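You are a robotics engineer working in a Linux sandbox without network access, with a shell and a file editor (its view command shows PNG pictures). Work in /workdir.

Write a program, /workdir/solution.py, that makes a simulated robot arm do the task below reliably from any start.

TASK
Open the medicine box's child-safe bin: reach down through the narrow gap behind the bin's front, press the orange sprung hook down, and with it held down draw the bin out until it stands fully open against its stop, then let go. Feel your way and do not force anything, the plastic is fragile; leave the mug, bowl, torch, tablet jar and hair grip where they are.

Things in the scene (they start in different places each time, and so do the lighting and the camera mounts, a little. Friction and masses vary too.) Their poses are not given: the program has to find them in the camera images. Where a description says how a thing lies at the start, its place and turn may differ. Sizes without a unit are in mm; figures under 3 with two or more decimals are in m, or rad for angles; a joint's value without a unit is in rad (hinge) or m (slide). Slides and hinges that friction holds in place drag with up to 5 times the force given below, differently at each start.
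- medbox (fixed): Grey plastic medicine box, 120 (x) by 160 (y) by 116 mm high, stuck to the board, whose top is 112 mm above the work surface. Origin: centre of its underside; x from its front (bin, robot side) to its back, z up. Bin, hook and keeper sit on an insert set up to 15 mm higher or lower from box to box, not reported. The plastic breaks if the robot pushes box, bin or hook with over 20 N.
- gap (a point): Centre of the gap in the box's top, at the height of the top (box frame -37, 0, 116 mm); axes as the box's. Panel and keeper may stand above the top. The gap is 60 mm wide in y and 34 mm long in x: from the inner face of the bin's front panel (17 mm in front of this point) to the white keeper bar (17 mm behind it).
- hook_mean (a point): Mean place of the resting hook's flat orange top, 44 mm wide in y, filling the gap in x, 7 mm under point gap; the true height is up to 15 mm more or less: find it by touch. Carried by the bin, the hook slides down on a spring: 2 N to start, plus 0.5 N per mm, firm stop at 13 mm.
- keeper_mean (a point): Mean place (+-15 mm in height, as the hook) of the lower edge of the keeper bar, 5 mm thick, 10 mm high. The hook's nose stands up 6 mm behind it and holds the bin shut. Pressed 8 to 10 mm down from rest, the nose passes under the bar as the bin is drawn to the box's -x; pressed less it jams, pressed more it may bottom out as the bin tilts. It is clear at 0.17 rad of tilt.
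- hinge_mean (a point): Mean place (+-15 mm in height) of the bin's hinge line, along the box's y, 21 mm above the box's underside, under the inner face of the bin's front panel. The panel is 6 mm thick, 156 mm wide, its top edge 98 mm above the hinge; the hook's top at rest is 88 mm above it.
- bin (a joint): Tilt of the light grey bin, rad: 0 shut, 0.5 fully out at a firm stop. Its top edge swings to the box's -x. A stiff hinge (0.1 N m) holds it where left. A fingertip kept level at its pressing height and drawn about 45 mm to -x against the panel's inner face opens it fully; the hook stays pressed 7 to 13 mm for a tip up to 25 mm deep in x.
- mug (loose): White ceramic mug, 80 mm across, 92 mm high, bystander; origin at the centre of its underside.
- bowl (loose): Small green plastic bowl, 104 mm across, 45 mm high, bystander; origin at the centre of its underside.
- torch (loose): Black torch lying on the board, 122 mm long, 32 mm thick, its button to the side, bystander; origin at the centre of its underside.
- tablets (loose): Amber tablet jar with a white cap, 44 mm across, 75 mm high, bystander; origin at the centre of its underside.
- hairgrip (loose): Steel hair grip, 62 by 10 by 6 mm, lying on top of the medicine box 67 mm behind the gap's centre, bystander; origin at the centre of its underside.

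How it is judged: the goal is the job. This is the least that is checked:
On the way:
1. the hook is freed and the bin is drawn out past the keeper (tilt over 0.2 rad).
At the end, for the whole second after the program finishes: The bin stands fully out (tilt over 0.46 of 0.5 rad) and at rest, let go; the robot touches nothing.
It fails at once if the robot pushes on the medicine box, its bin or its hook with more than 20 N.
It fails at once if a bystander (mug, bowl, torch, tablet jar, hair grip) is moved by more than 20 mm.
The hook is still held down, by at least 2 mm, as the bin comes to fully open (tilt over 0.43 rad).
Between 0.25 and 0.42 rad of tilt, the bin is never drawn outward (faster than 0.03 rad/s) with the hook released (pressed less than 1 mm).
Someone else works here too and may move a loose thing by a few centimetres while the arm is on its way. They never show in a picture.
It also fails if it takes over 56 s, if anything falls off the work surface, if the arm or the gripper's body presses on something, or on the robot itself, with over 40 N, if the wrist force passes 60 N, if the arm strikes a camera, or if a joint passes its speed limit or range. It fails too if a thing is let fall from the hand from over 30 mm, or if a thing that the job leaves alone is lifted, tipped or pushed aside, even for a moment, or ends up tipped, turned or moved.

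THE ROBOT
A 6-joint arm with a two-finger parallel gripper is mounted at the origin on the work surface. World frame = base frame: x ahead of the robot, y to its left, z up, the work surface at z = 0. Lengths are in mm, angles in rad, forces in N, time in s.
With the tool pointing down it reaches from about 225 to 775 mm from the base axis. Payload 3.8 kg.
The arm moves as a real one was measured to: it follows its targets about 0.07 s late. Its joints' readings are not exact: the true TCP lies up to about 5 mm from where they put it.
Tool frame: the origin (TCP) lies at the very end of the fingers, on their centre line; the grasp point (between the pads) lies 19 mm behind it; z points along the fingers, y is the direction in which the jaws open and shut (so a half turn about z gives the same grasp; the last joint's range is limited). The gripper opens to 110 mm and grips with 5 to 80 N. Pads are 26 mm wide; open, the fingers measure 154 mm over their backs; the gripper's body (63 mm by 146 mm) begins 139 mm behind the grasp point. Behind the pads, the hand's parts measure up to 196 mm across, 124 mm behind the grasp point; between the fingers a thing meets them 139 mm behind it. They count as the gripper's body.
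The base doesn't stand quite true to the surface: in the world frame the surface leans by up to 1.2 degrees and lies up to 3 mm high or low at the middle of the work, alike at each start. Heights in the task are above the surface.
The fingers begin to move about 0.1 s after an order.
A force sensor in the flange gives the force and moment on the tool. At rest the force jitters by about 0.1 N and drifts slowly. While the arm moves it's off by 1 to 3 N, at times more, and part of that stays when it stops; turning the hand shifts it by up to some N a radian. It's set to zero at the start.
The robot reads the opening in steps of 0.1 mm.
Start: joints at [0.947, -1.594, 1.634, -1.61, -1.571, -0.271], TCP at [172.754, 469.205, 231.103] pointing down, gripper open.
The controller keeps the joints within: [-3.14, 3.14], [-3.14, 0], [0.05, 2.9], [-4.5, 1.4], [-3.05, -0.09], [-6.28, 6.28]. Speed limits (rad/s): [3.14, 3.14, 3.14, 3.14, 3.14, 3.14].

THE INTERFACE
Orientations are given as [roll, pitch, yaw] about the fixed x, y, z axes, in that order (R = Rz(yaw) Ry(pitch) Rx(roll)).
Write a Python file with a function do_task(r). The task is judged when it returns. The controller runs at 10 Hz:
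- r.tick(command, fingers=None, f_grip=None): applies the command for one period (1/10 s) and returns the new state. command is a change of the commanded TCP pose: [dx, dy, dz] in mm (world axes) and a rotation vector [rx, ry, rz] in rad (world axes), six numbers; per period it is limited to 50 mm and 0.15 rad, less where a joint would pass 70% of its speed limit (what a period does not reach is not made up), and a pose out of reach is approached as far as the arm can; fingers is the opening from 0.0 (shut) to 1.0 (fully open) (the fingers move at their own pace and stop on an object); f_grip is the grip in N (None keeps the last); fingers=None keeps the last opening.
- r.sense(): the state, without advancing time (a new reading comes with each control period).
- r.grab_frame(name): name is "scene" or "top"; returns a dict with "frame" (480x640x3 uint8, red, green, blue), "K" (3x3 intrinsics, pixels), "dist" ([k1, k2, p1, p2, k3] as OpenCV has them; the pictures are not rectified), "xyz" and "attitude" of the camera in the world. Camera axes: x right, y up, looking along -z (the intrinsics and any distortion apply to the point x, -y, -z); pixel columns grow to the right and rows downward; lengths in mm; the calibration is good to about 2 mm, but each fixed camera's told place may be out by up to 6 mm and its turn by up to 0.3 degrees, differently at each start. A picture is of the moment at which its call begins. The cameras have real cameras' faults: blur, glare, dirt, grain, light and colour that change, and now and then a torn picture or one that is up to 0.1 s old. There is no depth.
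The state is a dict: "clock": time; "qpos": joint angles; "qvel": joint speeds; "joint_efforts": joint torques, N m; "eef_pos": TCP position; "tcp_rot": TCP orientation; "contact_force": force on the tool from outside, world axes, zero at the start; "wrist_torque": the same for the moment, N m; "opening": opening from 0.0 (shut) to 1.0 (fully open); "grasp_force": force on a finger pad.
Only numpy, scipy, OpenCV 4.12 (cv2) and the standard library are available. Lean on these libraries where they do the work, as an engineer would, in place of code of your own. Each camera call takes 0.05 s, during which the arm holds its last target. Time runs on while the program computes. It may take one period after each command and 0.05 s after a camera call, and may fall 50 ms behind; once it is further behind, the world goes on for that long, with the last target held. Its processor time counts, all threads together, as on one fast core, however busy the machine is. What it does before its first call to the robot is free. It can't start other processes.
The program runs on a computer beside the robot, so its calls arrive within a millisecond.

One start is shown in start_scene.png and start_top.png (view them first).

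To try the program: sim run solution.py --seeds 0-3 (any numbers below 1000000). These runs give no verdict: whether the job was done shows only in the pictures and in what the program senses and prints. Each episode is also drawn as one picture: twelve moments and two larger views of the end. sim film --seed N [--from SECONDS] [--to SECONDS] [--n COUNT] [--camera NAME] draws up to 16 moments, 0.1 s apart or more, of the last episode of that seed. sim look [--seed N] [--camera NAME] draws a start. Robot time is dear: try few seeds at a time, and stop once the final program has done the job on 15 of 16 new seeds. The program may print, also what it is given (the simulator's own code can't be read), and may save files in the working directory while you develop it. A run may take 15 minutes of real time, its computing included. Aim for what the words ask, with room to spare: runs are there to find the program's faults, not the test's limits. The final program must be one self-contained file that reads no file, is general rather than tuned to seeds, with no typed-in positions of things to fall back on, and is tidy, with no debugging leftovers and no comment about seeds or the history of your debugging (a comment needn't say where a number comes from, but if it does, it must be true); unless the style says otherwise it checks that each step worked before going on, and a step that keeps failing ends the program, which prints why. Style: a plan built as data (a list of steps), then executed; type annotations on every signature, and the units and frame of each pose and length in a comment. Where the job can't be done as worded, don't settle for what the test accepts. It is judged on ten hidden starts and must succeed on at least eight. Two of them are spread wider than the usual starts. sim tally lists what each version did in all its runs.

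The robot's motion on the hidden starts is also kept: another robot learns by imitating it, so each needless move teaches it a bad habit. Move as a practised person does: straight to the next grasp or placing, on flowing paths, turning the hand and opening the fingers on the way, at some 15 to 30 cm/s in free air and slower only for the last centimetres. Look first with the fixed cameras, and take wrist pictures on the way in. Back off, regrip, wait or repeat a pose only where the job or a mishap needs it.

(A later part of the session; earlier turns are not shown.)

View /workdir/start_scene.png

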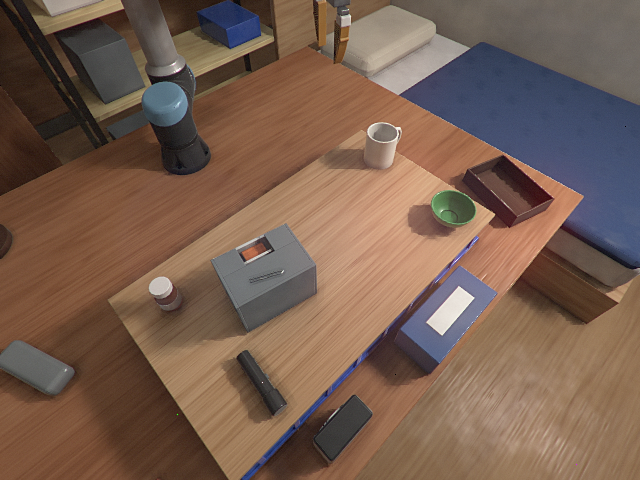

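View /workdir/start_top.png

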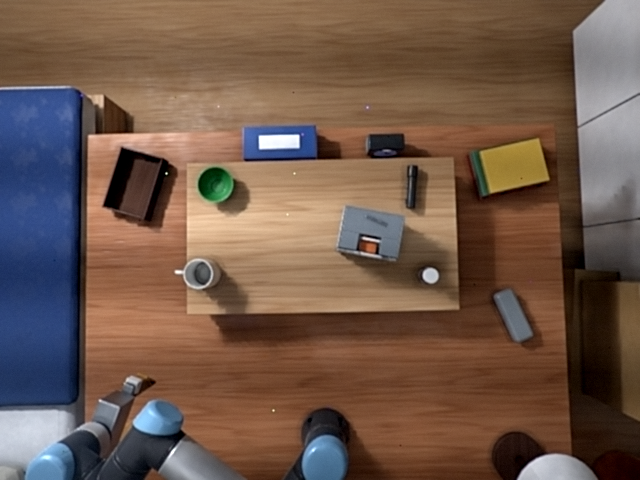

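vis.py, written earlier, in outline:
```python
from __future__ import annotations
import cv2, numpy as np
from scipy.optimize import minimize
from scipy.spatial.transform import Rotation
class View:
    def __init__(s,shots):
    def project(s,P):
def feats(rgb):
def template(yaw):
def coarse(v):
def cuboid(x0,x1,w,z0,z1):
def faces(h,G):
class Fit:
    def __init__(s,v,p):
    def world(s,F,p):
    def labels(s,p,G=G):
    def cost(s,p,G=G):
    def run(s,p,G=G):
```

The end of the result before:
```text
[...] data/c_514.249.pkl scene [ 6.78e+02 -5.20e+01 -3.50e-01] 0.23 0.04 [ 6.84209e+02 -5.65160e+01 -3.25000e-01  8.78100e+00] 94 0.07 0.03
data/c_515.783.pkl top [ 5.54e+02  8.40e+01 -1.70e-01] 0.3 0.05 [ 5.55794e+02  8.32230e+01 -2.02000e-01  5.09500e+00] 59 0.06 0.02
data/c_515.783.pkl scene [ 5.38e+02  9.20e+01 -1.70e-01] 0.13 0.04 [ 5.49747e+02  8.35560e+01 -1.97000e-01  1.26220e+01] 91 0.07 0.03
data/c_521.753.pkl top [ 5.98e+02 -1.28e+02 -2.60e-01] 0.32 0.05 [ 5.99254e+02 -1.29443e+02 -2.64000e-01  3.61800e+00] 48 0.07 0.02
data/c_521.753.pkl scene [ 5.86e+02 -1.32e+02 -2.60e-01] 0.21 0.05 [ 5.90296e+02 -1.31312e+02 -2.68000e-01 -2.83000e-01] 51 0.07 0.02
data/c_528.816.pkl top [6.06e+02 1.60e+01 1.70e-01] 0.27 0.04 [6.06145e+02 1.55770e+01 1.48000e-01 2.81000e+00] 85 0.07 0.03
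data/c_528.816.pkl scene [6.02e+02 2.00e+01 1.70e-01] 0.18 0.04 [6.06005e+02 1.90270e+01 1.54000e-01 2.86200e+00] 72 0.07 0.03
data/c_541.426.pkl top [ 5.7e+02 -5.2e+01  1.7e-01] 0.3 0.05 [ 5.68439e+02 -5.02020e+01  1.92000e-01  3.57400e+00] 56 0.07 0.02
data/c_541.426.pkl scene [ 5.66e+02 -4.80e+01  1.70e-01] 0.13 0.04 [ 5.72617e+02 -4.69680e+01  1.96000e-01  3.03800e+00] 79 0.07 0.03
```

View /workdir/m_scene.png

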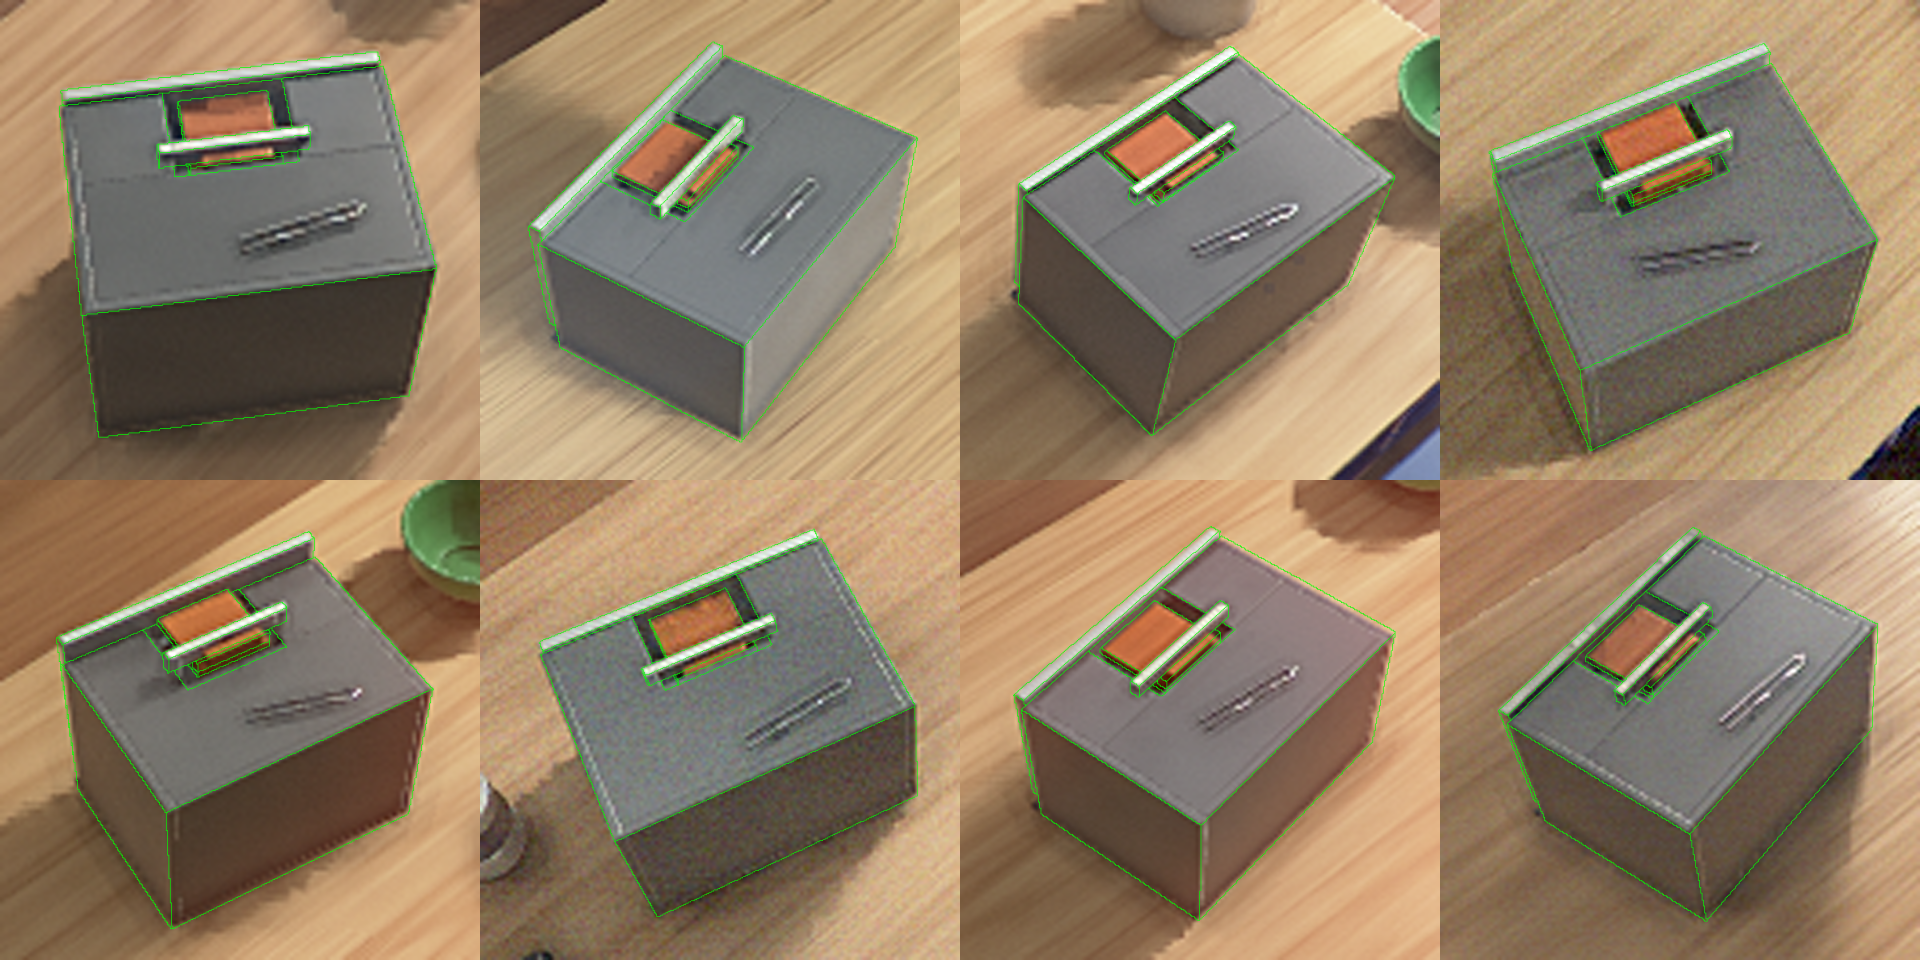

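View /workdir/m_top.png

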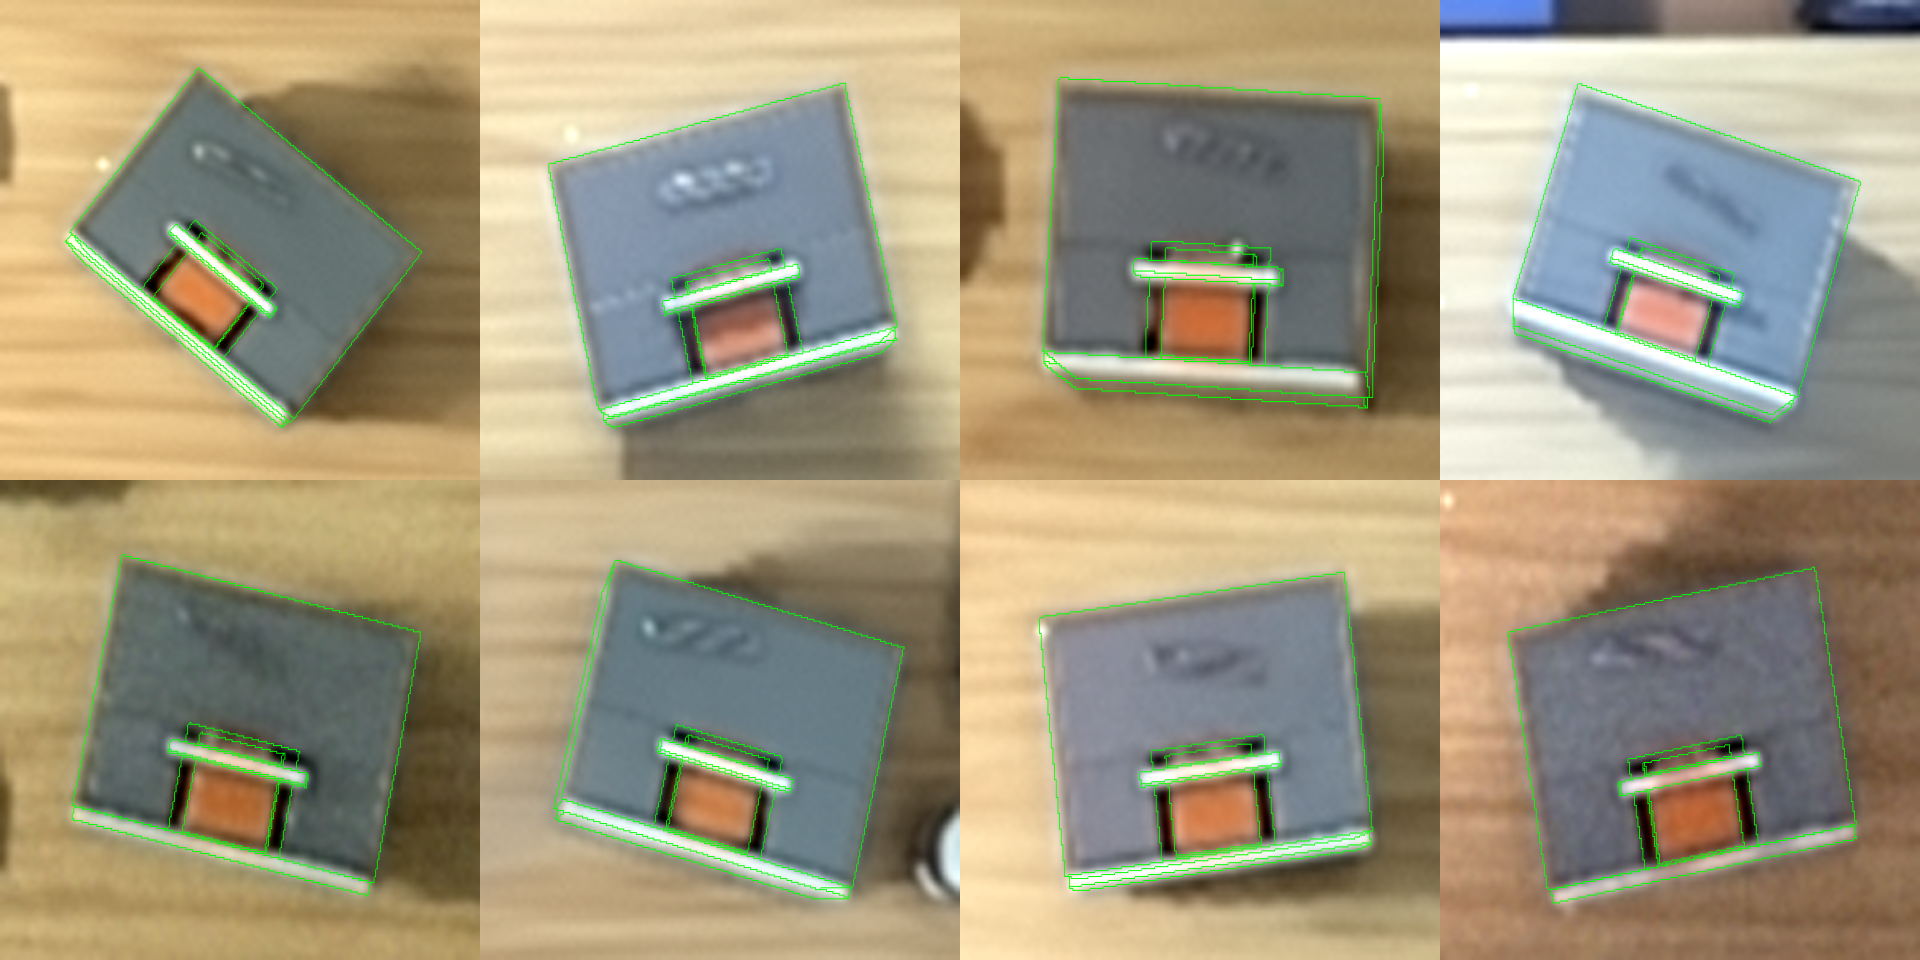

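```bash
cd /workdir; { sed '/^if __name__/,$d' vis.py; cat <<'E'
import pickle
def do_task(r):
    np.set_printoptions(suppress=True,precision=2,linewidth=200)
    V={n:View([r.grab_frame(n) for _ in range(3)]) for n in('scene','top')}
    q={n:Fit(v,coarse(v)[0]).run([*coarse(v)[0],0])[0] for n,v in V.items()}
    b=(q['scene']+q['top'])/2; h=q['scene'][3]; print(q)
    R=Rotation.from_euler('z',b[2]).as_matrix(); H=np.array([b[0],b[1],112.])+R@[-54,0,21+h]
    s=r.sense(); p=np.array(s['eef_pos']); yaw=s['tcp_rot'][2]; p0=p.copy(); y0=yaw
    g=H+R@[15,0,108]; shots=[]
    for i in range(1,36):
        t=i/35;u=t**3*(10-15*t+6*t*t)
        pn=(1-u)**3*p0+3*u*(1-u)**2*(p0+(g-p0)*.3+[0,0,80])+3*u*u*(1-u)*(g+[0,0,100])+u**3*g; yn=y0+(b[2]-np.pi/2-y0)*u
        s=r.tick([*(pn-p),0,0,yn-yaw],fingers=0.,f_grip=40); p=pn; yaw=yn
    F=[r.tick([0]*6)['contact_force'] for _ in range(5)]; F0=np.mean(F[2:],0)
    shot=lambda:shots.append(([r.grab_frame('scene') for _ in range(3)],r.sense()))
    shot()
    c=np.array([15.,0,108])
    def step(d,tag):
        nonlocal c
        s=r.tick([*(R@d),0,0,0]); c=c+d; f=R.T@(s['contact_force']-F0)
        print(tag,round(s['clock'],1),c,R.T@(s['eef_pos']-H),f,round(s['opening']*110,1),round(s['grasp_force'],1)); return f
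    f=np.zeros(3); z0=None
    while f[2]<10.5 and c[2]>60:
        f=step(np.array([0,0,-1 if f[2]<6 else -.25]),'dn')
    for i in range(2): step(np.zeros(3),'w')
    for i in range(3): step(np.array([0,0,1.]),'up')
    shot(); rad=np.hypot(9,c[2])
    while c[0]>-55:
        x=c[0]-(.7 if c[0]>-22 else .3); rr=rad+np.clip((-x-8)*.15,0,3)
        f=step(np.array([x-c[0],0,min(np.sqrt(rr**2-x*x),np.sqrt(rad**2-81) if x>-9 else 999)-c[2]]),'dr')
        if f[0]>12 or np.linalg.norm(f)>15: break
    for i in range(2): step(np.zeros(3),'w')
    shot()
    for i in range(12): step(np.array([-.479+(.1 if i<4 else 0),0,.878])*1.5,'out')
    for i in range(6): step(np.array([0,0,8.]),'out')
    step(np.zeros(3),'w');shot()
    pickle.dump((shots,q),open('/workdir/data/probe.pkl','wb'))
E
} > probe.py; sim run probe.py --seeds 0 --film; python3 -c "
import pickle,cv2,numpy as np
from vis import *
S,q=pickle.load(open('data/probe.pkl','rb'))
o=[]
for sh,s in S:
    v=View(sh);u=v.project(np.array([[*q['scene'][:2],240.]]))[0].astype(int)
    o.append(cv2.resize(v.rgb[u[1]-80:u[1]+40,u[0]-70:u[0]+50,::-1],(480,480),interpolation=cv2.INTER_CUBIC))
cv2.imwrite('a.png',np.hstack(o))"
```

View /workdir/a.png

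```text
seed 0: ran (23.19 s, 0.29 s of it while the program computed)
  peaks (forces smoothed over 0.04 s; joint_speed as a share of its limit): {'wrist_N': 13.98, 'joint_speed': 0.39}
  printed:
    {'scene': array([ 590.3 , -131.31,   -0.27,   -0.28]), 'top': array([ 599.25, -129.44,   -0.26,    3.62])}
    dn 4.8 [ 15.   0. 107.] [ 15.03  -0.01 107.65] [-0.07  0.15  0.43] 0.5 0.0
    dn 4.9 [ 15.   0. 106.] [ 15.01  -0.   106.66] [0.22 0.1  0.31] 0.5 0.0
    dn 5.0 [ 15.   0. 105.] [ 15.01  -0.   105.66] [-0.1  -0.68 -0.03] 0.5 0.0
    dn 5.1 [ 15.   0. 104.] [ 15.    -0.   104.66] [-0.28 -0.49 -0.48] 0.5 0.0
    dn 5.2 [ 15.   0. 103.] [ 15.    -0.   103.65] [ 0.06 -0.55  0.31] 0.5 0.0
    dn 5.3 [ 15.   0. 102.] [ 15.    -0.   102.65] [ 0.13 -0.32  0.22] 0.5 0.0
    dn 5.4 [ 15.   0. 101.] [ 15.    -0.01 101.65] [-0.26 -0.33  0.45] 0.5 0.0
    dn 5.5 [ 15.   0. 100.] [ 15.    -0.   100.65] [ 0.31 -0.46 -0.03] 0.5 0.0
    dn 5.6 [15.  0. 99.] [15.   -0.   99.65] [-0.06 -0.24 -0.04] 0.5 0.0
    dn 5.7 [15.  0. 98.] [15.   -0.   98.65] [ 0.62 -0.25  0.4 ] 0.5 0.0
    dn 5.8 [15.  0. 97.] [15.   -0.   97.66] [ 0.66 -0.3  -0.01] 0.5 0.0
    dn 5.9 [15.  0. 96.] [15.   -0.   96.65] [ 0.44 -0.14 -0.07] 0.5 0.0
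    dn 6.0 [15.  0. 95.] [15.   -0.   95.66] [ 0.42 -0.2   0.19] 0.5 0.0
    dn 6.1 [15.  0. 94.] [15.   -0.   94.65] [ 0.02 -0.05  0.03] 0.5 0.0
    dn 6.2 [15.  0. 93.] [15.   -0.   93.65] [-0.13  0.08 -0.17] 0.5 0.0
    dn 6.3 [15.  0. 92.] [15.   -0.01 92.66] [ 0.32 -0.1  -0.06] 0.5 0.0
    dn 6.4 [15.  0. 91.] [15.   -0.   91.65] [ 0.   -0.02 -0.11] 0.5 0.0
    dn 6.5 [15.  0. 90.] [15.   -0.01 90.65] [ 0.  -0.3  0.2] 0.5 0.0
    dn 6.6 [15.  0. 89.] [15.   -0.   89.65] [ 0.33 -0.26  0.36] 0.5 0.0
    dn 6.7 [15.  0. 88.] [15.06 -0.02 88.76] [-0.31  0.12  2.15] 0.5 1.0
    dn 6.8 [15.  0. 87.] [15.07 -0.02 87.84] [-0.44 -0.01  2.44] 0.5 1.2
    dn 6.9 [15.  0. 86.] [15.09 -0.03 86.89] [-0.53  0.05  3.05] 0.5 1.4
    dn 7.0 [15.  0. 85.] [15.1  -0.04 85.93] [-0.55 -0.1   3.56] 0.5 1.7
    dn 7.1 [15.  0. 84.] [15.12 -0.05 84.97] [-0.61 -0.06  4.38] 0.5 1.9
    dn 7.2 [15.  0. 83.] [15.13 -0.05 84.01] [-0.36  0.23  4.1 ] 0.5 2.1
    dn 7.3 [15.  0. 82.] [15.15 -0.06 83.06] [-0.23 -0.47  4.7 ] 0.5 2.4
    dn 7.4 [15.  0. 81.] [15.16 -0.07 82.1 ] [-0.88 -0.25  5.01] 0.5 2.6
    dn 7.5 [15.  0. 80.] [15.23 -0.07 81.18] [-0.21  0.52  6.9 ] 0.5 3.4
    dn 7.6 [15.    0.   79.75] [15.33 -0.09 80.65] [0.   0.11 8.39] 0.5 4.3
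    dn 7.7 [15.   0.  79.5] [15.37 -0.09 80.44] [0.12 0.11 8.37] 0.5 4.4
    dn 7.8 [15.    0.   79.25] [15.4  -0.1  80.24] [0.33 0.11 8.99] 0.5 4.7
    dn 7.9 [15.  0. 79.] [15.43 -0.1  80.04] [0.14 0.32 9.63] 0.5 5.0
    dn 8.0 [15.    0.   78.75] [15.47 -0.1  79.86] [-0.    0.26 10.06] 0.5 5.2
    dn 8.1 [15.   0.  78.5] [15.5  -0.11 79.67] [ 0.26  0.11 11.13] 0.5 5.5
    w 8.2 [15.   0.  78.5] [15.53 -0.11 79.56] [ 0.18  0.16 11.45] 0.5 5.7
    w 8.3 [15.   0.  78.5] [15.52 -0.1  79.56] [ 0.05  0.3  11.48] 0.5 5.7
    up 8.4 [15.   0.  79.5] [15.45 -0.09 79.83] [ 0.41 -0.01  7.81] 0.5 5.1
    up 8.5 [15.   0.  80.5] [15.35 -0.07 80.47] [0.99 0.07 5.32] 0.5 4.2
    up 8.6 [15.   0.  81.5] [15.23 -0.07 81.38] [-0.58 -0.62  5.17] 0.5 3.0
    dr 8.9 [14.3   0.   80.74] [15.02 -0.07 81.74] [ 0.73 -0.31  5.79] 0.5 2.9
    dr 9.0 [13.6   0.   80.86] [14.73 -0.08 81.6 ] [ 4.12 -0.27  6.95] 0.5 4.1
    dr 9.1 [12.9   0.   80.97] [14.31 -0.08 81.76] [ 5.65 -0.4   5.45] 0.5 4.4
    dr 9.2 [12.2   0.   81.08] [13.61 -0.09 81.84] [ 6.12 -0.66  5.2 ] 0.5 4.1
    dr 9.3 [11.5   0.   81.18] [12.92 -0.1  81.94] [ 6.53 -0.28  4.9 ] 0.5 3.8
    dr 9.4 [10.8   0.   81.28] [12.25 -0.1  82.07] [ 5.93 -0.04  5.71] 0.5 3.8
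    dr 9.5 [10.1   0.   81.37] [11.58 -0.1  82.12] [ 7.31 -0.46  3.61] 0.5 3.9
    dr 9.6 [ 9.4   0.   81.45] [10.9  -0.09 82.1 ] [ 8.64 -0.39  2.41] 0.5 4.0
    dr 9.7 [ 8.7  0.  81.5] [10.22 -0.1  82.08] [ 9.35 -0.34  1.2 ] 0.5 4.2
    dr 9.8 [ 8.   0.  81.5] [ 9.54 -0.1  82.06] [ 9.36 -0.52  0.6 ] 0.5 4.2
    dr 9.9 [ 7.3  0.  81.5] [ 8.85 -0.1  82.03] [ 9.45 -1.03  0.63] 0.5 4.3
    dr 10.0 [ 6.6  0.  81.5] [ 8.17 -0.11 82.04] [ 9.69 -0.58  0.53] 0.5 4.3
    dr 10.1 [ 5.9  0.  81.5] [ 7.48 -0.11 82.02] [ 9.99 -0.63  0.77] 0.5 4.3
    dr 10.2 [ 5.2  0.  81.5] [ 6.79 -0.11 82.02] [10.39 -0.02  0.44] 0.5 4.3
    dr 10.3 [ 4.5  0.  81.5] [ 6.09 -0.11 82.01] [ 9.61 -1.    0.05] 0.5 4.1
    dr 10.4 [ 3.8  0.  81.5] [ 5.33 -0.11 81.97] [ 9.81 -0.44 -0.44] 0.5 4.1
    dr 10.5 [ 3.1  0.  81.5] [ 4.63 -0.11 81.97] [ 9.83 -0.8  -0.19] 0.5 4.1
    dr 10.6 [ 2.4  0.  81.5] [ 3.93 -0.11 81.96] [10.07 -0.29  0.01] 0.5 4.1
    dr 10.7 [ 1.7  0.  81.5] [ 3.24 -0.11 81.97] [10.12 -0.43  0.21] 0.5 4.1
    dr 10.8 [ 1.   0.  81.5] [ 2.54 -0.11 81.97] [ 9.61 -0.88  0.06] 0.5 4.1
    dr 10.9 [ 0.3  0.  81.5] [ 1.85 -0.11 81.98] [10.01 -0.61  0.46] 0.5 4.1
    dr 11.0 [-0.4  0.  81.5] [ 1.15 -0.11 81.98] [ 9.75 -0.23 -0.35] 0.5 4.1
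    dr 11.1 [-1.1  0.  81.5] [ 0.42 -0.11 81.99] [ 1.4  -0.81  4.35] 0.5 4.2
    dr 11.2 [-1.8  0.  81.5] [-0.51 -0.1  82.21] [ 4.74 -0.27  5.06] 0.5 4.5
    dr 11.3 [-2.5  0.  81.5] [-1.2  -0.11 82.25] [ 4.8  -0.66  4.87] 0.5 4.2
    dr 11.4 [-3.2  0.  81.5] [-1.89 -0.11 82.27] [ 5.03 -0.55  5.36] 0.5 3.9
    dr 11.5 [-3.9  0.  81.5] [-2.58 -0.11 82.29] [ 4.92 -0.35  5.06] 0.5 3.7
    dr 11.6 [-4.6  0.  81.5] [-3.28 -0.12 82.28] [ 5.04 -0.14  5.61] 0.5 3.6
    dr 11.7 [-5.3  0.  81.5] [-3.98 -0.11 82.29] [ 4.92 -0.53  5.74] 0.5 3.5
    dr 11.8 [-6.   0.  81.5] [-4.68 -0.11 82.29] [ 5.5  -0.28  4.87] 0.5 3.5
    dr 11.9 [-6.7  0.  81.5] [-5.39 -0.11 82.29] [ 5.96 -0.52  5.05] 0.5 3.4
    dr 12.0 [-7.4  0.  81.5] [-6.09 -0.11 82.28] [ 5.47 -0.1   5.37] 0.5 3.4
    dr 12.1 [-8.1  0.  81.5] [-6.8  -0.11 82.28] [ 5.58 -0.05  5.33] 0.5 3.5
    dr 12.2 [-8.8  0.  81.5] [-7.51 -0.11 82.27] [ 5.24 -0.35  5.1 ] 0.5 3.3
    dr 12.3 [-9.5   0.   81.67] [-8.22 -0.11 82.32] [ 4.74 -0.2   5.13] 0.5 3.3
    dr 12.4 [-10.2    0.    81.69] [-8.92 -0.11 82.42] [ 4.81 -0.04  5.19] 0.5 3.3
    dr 12.5 [-10.9    0.    81.71] [-9.64 -0.1  82.44] [4.82 0.14 5.34] 0.5 3.3
    dr 12.6 [-11.6    0.    81.72] [-10.34  -0.1   82.44] [4.6  0.08 4.85] 0.5 3.4
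    dr 12.7 [-12.3    0.    81.72] [-11.05  -0.1   82.44] [ 4.75 -0.3   4.96] 0.5 3.2
    dr 12.8 [-13.     0.    81.72] [-11.76  -0.1   82.43] [4.82 0.29 4.94] 0.5 3.2
    dr 12.9 [-13.7    0.    81.71] [-12.47  -0.1   82.42] [ 4.73 -0.33  4.96] 0.5 3.2
    dr 13.0 [-14.4   0.   81.7] [-13.17  -0.1   82.4 ] [ 4.99 -0.51  5.23] 0.5 3.2
    dr 13.1 [-15.1    0.    81.68] [-13.88  -0.09  82.38] [ 4.9  -0.02  4.79] 0.5 3.3
    dr 13.2 [-15.8    0.    81.65] [-14.59  -0.1   82.35] [ 4.83 -0.02  4.82] 0.5 3.2
    dr 13.3 [-16.5    0.    81.62] [-15.3   -0.1   82.31] [ 4.53 -0.41  4.66] 0.5 3.1
    dr 13.4 [-17.2    0.    81.58] [-16.    -0.1   82.27] [ 4.83 -0.41  4.83] 0.5 3.1
    dr 13.5 [-17.9    0.    81.54] [-16.71  -0.1   82.22] [ 3.81 -0.3   4.59] 0.5 3.1
    dr 13.6 [-18.6    0.    81.49] [-17.42  -0.09  82.17] [ 4.35 -0.31  4.38] 0.5 3.1
    dr 13.7 [-19.3    0.    81.43] [-18.13  -0.09  82.11] [ 4.47 -0.04  4.78] 0.5 3.1
    dr 13.8 [-20.     0.    81.37] [-18.83  -0.1   82.05] [ 4.23 -0.68  4.38] 0.5 3.1
    dr 13.9 [-20.7    0.    81.31] [-19.54  -0.1   81.97] [ 4.4  -0.1   4.23] 0.5 3.0
    dr 14.0 [-21.4    0.    81.23] [-20.24  -0.1   81.9 ] [ 4.05 -0.39  4.82] 0.5 3.1
    dr 14.1 [-22.1    0.    81.16] [-20.95  -0.1   81.82] [ 3.98 -0.27  4.32] 0.5 3.0
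    dr 14.2 [-22.4    0.    81.12] [-21.5   -0.1   81.76] [ 4.16 -0.44  4.3 ] 0.5 3.0
    dr 14.3 [-22.7    0.    81.08] [-21.82  -0.09  81.72] [4.11 0.07 4.19] 0.5 2.9
    dr 14.4 [-23.     0.    81.04] [-22.12  -0.09  81.67] [ 4.05 -0.26  4.17] 0.5 3.0
    dr 14.5 [-23.3    0.    81.01] [-22.43  -0.1   81.63] [ 4.23 -0.24  4.13] 0.5 3.0
    dr 14.6 [-23.6    0.    80.97] [-22.73  -0.09  81.59] [ 4.11 -0.14  3.84] 0.5 3.0
    dr 14.7 [-23.9    0.    80.92] [-23.03  -0.1   81.54] [ 4.08 -0.39  4.03] 0.5 2.9
    dr 14.8 [-24.2    0.    80.88] [-23.33  -0.09  81.5 ] [ 4.13 -0.5   4.01] 0.5 3.0
    dr 14.9 [-24.5    0.    80.84] [-23.64  -0.09  81.45] [ 4.11 -0.51  4.27] 0.5 3.0
    dr 15.0 [-24.8    0.    80.79] [-23.94  -0.1   81.4 ] [ 4.42 -0.24  3.92] 0.5 3.0
    dr 15.1 [-25.1    0.    80.75] [-24.24  -0.09  81.36] [ 3.93 -0.32  4.15] 0.5 2.9
    dr 15.2 [-25.4   0.   80.7] [-24.55  -0.09  81.3 ] [ 4.19 -0.11  4.01] 0.5 2.9
    dr 15.3 [-25.7    0.    80.65] [-24.85  -0.09  81.26] [ 3.91 -0.18  3.9 ] 0.5 3.0
    dr 15.4 [-26.     0.    80.61] [-25.14  -0.09  81.21] [ 4.1  -0.7   3.91] 0.5 2.9
    dr 15.5 [-26.3    0.    80.56] [-25.45  -0.09  81.15] [ 4.04 -0.61  3.75] 0.5 2.9
    dr 15.6 [-26.6   0.   80.5] [-25.75  -0.09  81.1 ] [ 3.98 -0.79  4.07] 0.5 2.9
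    dr 15.7 [-26.9    0.    80.45] [-26.05  -0.09  81.04] [ 4.23 -0.64  3.52] 0.5 2.9
    dr 15.8 [-27.2   0.   80.4] [-26.35  -0.09  80.99] [ 4.59 -0.15  3.53] 0.5 2.9
    dr 15.9 [-27.5    0.    80.34] [-26.65  -0.09  80.94] [ 4.35 -0.4   3.65] 0.5 2.9
    dr 16.0 [-27.8    0.    80.29] [-26.96  -0.09  80.87] [ 3.88 -0.39  3.76] 0.5 2.9
    dr 16.1 [-28.1    0.    80.22] [-27.26  -0.09  80.81] [ 4.15 -0.23  3.92] 0.5 2.8
    dr 16.2 [-28.4    0.    80.11] [-27.56  -0.09  80.73] [ 4.49 -0.05  3.54] 0.5 2.9
    dr 16.3 [-28.7   0.   80. ] [-27.86  -0.1   80.62] [ 4.06 -0.43  3.62] 0.5 2.9
    dr 16.4 [-29.    0.   79.9] [-28.17  -0.1   80.51] [ 3.88 -0.52  3.83] 0.5 2.9
    dr 16.5 [-29.3    0.    79.79] [-28.47  -0.1   80.4 ] [ 4.09 -0.44  3.71] 0.5 2.9
    dr 16.6 [-29.6    0.    79.67] [-28.77  -0.1   80.28] [ 4.   -0.53  3.55] 0.5 2.8
    dr 16.7 [-29.9    0.    79.56] [-29.07  -0.1   80.17] [ 3.7  -0.04  3.4 ] 0.5 2.9
    dr 16.8 [-30.2    0.    79.45] [-29.37  -0.1   80.07] [ 4.   -0.55  3.08] 0.5 2.9
    dr 16.9 [-30.5    0.    79.33] [-29.67  -0.1   79.95] [ 4.34 -0.46  3.56] 0.5 2.9
    dr 17.0 [-30.8    0.    79.22] [-29.97  -0.1   79.83] [ 4.13 -0.65  3.77] 0.5 2.8
    dr 17.1 [-31.1   0.   79.1] [-30.27  -0.1   79.71] [ 4.21 -0.48  3.96] 0.5 2.9
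    dr 17.2 [-31.4    0.    78.98] [-30.57  -0.1   79.6 ] [ 4.14 -0.5   3.82] 0.5 2.9
    dr 17.3 [-31.7    0.    78.86] [-30.87  -0.1   79.48] [ 4.09 -0.92  3.78] 0.5 2.8
    dr 17.4 [-32.     0.    78.74] [-31.17  -0.11  79.36] [ 4.54 -0.81  3.69] 0.5 2.9
    dr 17.5 [-32.3    0.    78.62] [-31.48  -0.11  79.23] [ 4.11 -0.88  3.43] 0.5 2.9
    dr 17.6 [-32.6    0.    78.49] [-31.78  -0.11  79.12] [ 3.93 -0.47  3.32] 0.5 3.0
    dr 17.7 [-32.9    0.    78.37] [-32.08  -0.11  78.98] [ 3.82 -0.73  3.23] 0.5 2.8
    dr 17.8 [-33.2    0.    78.24] [-32.38  -0.11  78.85] [ 3.76 -0.77  3.21] 0.5 2.9
    dr 17.9 [-33.5    0.    78.12] [-32.68  -0.11  78.73] [ 3.66 -0.2   3.48] 0.5 2.9
    dr 18.0 [-33.8    0.    77.99] [-32.98  -0.11  78.6 ] [ 3.79 -0.39  3.75] 0.5 2.8
    dr 18.1 [-34.1    0.    77.86] [-33.28  -0.11  78.47] [ 3.72 -0.77  3.74] 0.5 2.9
    dr 18.2 [-34.4    0.    77.72] [-33.58  -0.11  78.34] [ 3.82 -0.8   3.64] 0.5 2.9
    dr 18.3 [-34.7    0.    77.59] [-33.89  -0.11  78.2 ] [ 4.07 -0.48  3.62] 0.5 2.8
    dr 18.4 [-35.     0.    77.45] [-34.19  -0.11  78.07] [ 4.03 -0.91  3.81] 0.5 2.9
    dr 18.5 [-35.3    0.    77.32] [-34.48  -0.11  77.94] [ 4.08 -0.68  3.7 ] 0.5 2.9
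    dr 18.6 [-35.6    0.    77.18] [-34.79  -0.12  77.8 ] [ 3.84 -0.63  4.15] 0.5 2.9
    dr 18.7 [-35.9    0.    77.04] [-35.09  -0.12  77.66] [ 3.71 -0.7   3.72] 0.5 2.8
    dr 18.8 [-36.2   0.   76.9] [-35.39  -0.12  77.51] [ 4.01 -0.71  3.75] 0.5 2.9
    dr 18.9 [-36.5    0.    76.76] [-35.69  -0.12  77.38] [ 4.13 -0.51  3.8 ] 0.5 2.9
    dr 19.0 [-36.8    0.    76.62] [-35.99  -0.12  77.24] [ 3.98 -1.01  3.62] 0.5 2.9
    dr 19.1 [-37.1    0.    76.47] [-36.14  -0.12  77.18] [ 5.69 -0.96  4.01] 0.5 3.7
    dr 19.2 [-37.4    0.    76.32] [-36.22  -0.12  77.16] [ 7.2  -0.47  4.5 ] 0.5 4.5
    dr 19.3 [-37.7    0.    76.18] [-36.31  -0.13  77.13] [ 8.83 -0.72  4.64] 0.5 5.3
    dr 19.4 [-38.     0.    76.03] [-36.4   -0.13  77.09] [10.55 -0.11  5.24] 0.5 6.1
    dr 19.5 [-38.3    0.    75.88] [-36.48  -0.13  77.06] [12.62 -0.45  5.47] 0.5 7.0
    w 19.6 [-38.3    0.    75.88] [-36.52  -0.14  77.05] [13.   -0.11  5.44] 0.5 7.3
    w 19.7 [-38.3    0.    75.88] [-36.52  -0.14  77.05] [13.32 -0.1   5.59] 0.5 7.3
    out 19.9 [-38.87   0.    77.19] [-36.77  -0.13  77.43] [13.85 -0.14  3.13] 0.5 7.0
    out 20.0 [-39.44   0.    78.51] [-37.4   -0.12  78.6 ] [12.76 -0.11  2.72] 0.5 6.5
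    out 20.1 [-40.01   0.    79.83] [-38.08  -0.1   79.79] [13.3  -0.5  -0.07] 0.5 5.6
    out 20.2 [-40.57   0.    81.15] [-38.73  -0.09  80.97] [12.08 -0.18  0.06] 0.5 5.2
    out 20.3 [-41.29   0.    82.46] [-39.46  -0.08  82.24] [11.82 -0.4   0.07] 0.5 4.9
    out 20.4 [-42.01   0.    83.78] [-40.23  -0.07  83.53] [11.19  0.24  0.2 ] 0.5 4.7
    out 20.5 [-42.73   0.    85.1 ] [-41.03  -0.06  84.81] [10.54 -0.19  0.13] 0.5 4.4
    out 20.6 [-43.45   0.    86.41] [-41.91  -0.05  86.03] [ 9.31 -0.54 -0.81] 0.5 3.6
    out 20.7 [-44.17   0.    87.73] [-43.58  -0.02  86.97] [-0.02 -0.25 -0.85] 0.5 0.0
    out 20.8 [-44.88   0.    89.05] [-44.42  -0.    88.19] [ 0.5  -0.36 -0.06] 0.5 0.0
    out 20.9 [-45.6    0.    90.36] [-45.13   0.    89.5 ] [ 0.12 -0.68 -0.49] 0.5 0.0
    out 21.0 [-46.32   0.    91.68] [-45.85  -0.    90.82] [-0.   -0.31 -0.26] 0.5 0.0
    out 21.1 [-46.32   0.    99.68] [-46.48   0.04  94.53] [-0.11  0.42 -0.72] 0.5 0.0
    out 21.2 [-46.32   0.   107.68] [-46.33   0.   102.41] [ 0.83 -0.18 -0.05] 0.5 0.0
    out 21.3 [-46.32   0.   115.68] [-46.3   -0.01 110.46] [ 0.4  -0.31 -0.04] 0.5 0.0
    out 21.4 [-46.32   0.   123.68] [-46.29  -0.01 118.47] [-0.42 -0.01 -0.03] 0.5 0.0
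    out 21.5 [-46.32   0.   131.68] [-46.29  -0.01 126.47] [-0.51 -0.16 -0.03] 0.5 0.0
    out 21.6 [-46.32   0.   139.68] [-46.3   -0.01 134.47] [ 0.03  0.67 -0.73] 0.5 0.0
    w 21.7 [-46.32   0.   139.68] [-46.1   -0.05 139.62] [ 0.11 -0.14  0.46] 0.5 0.0
seed 0 drawn, picture: /workdir/pics/film_10_0.png
1 run
```

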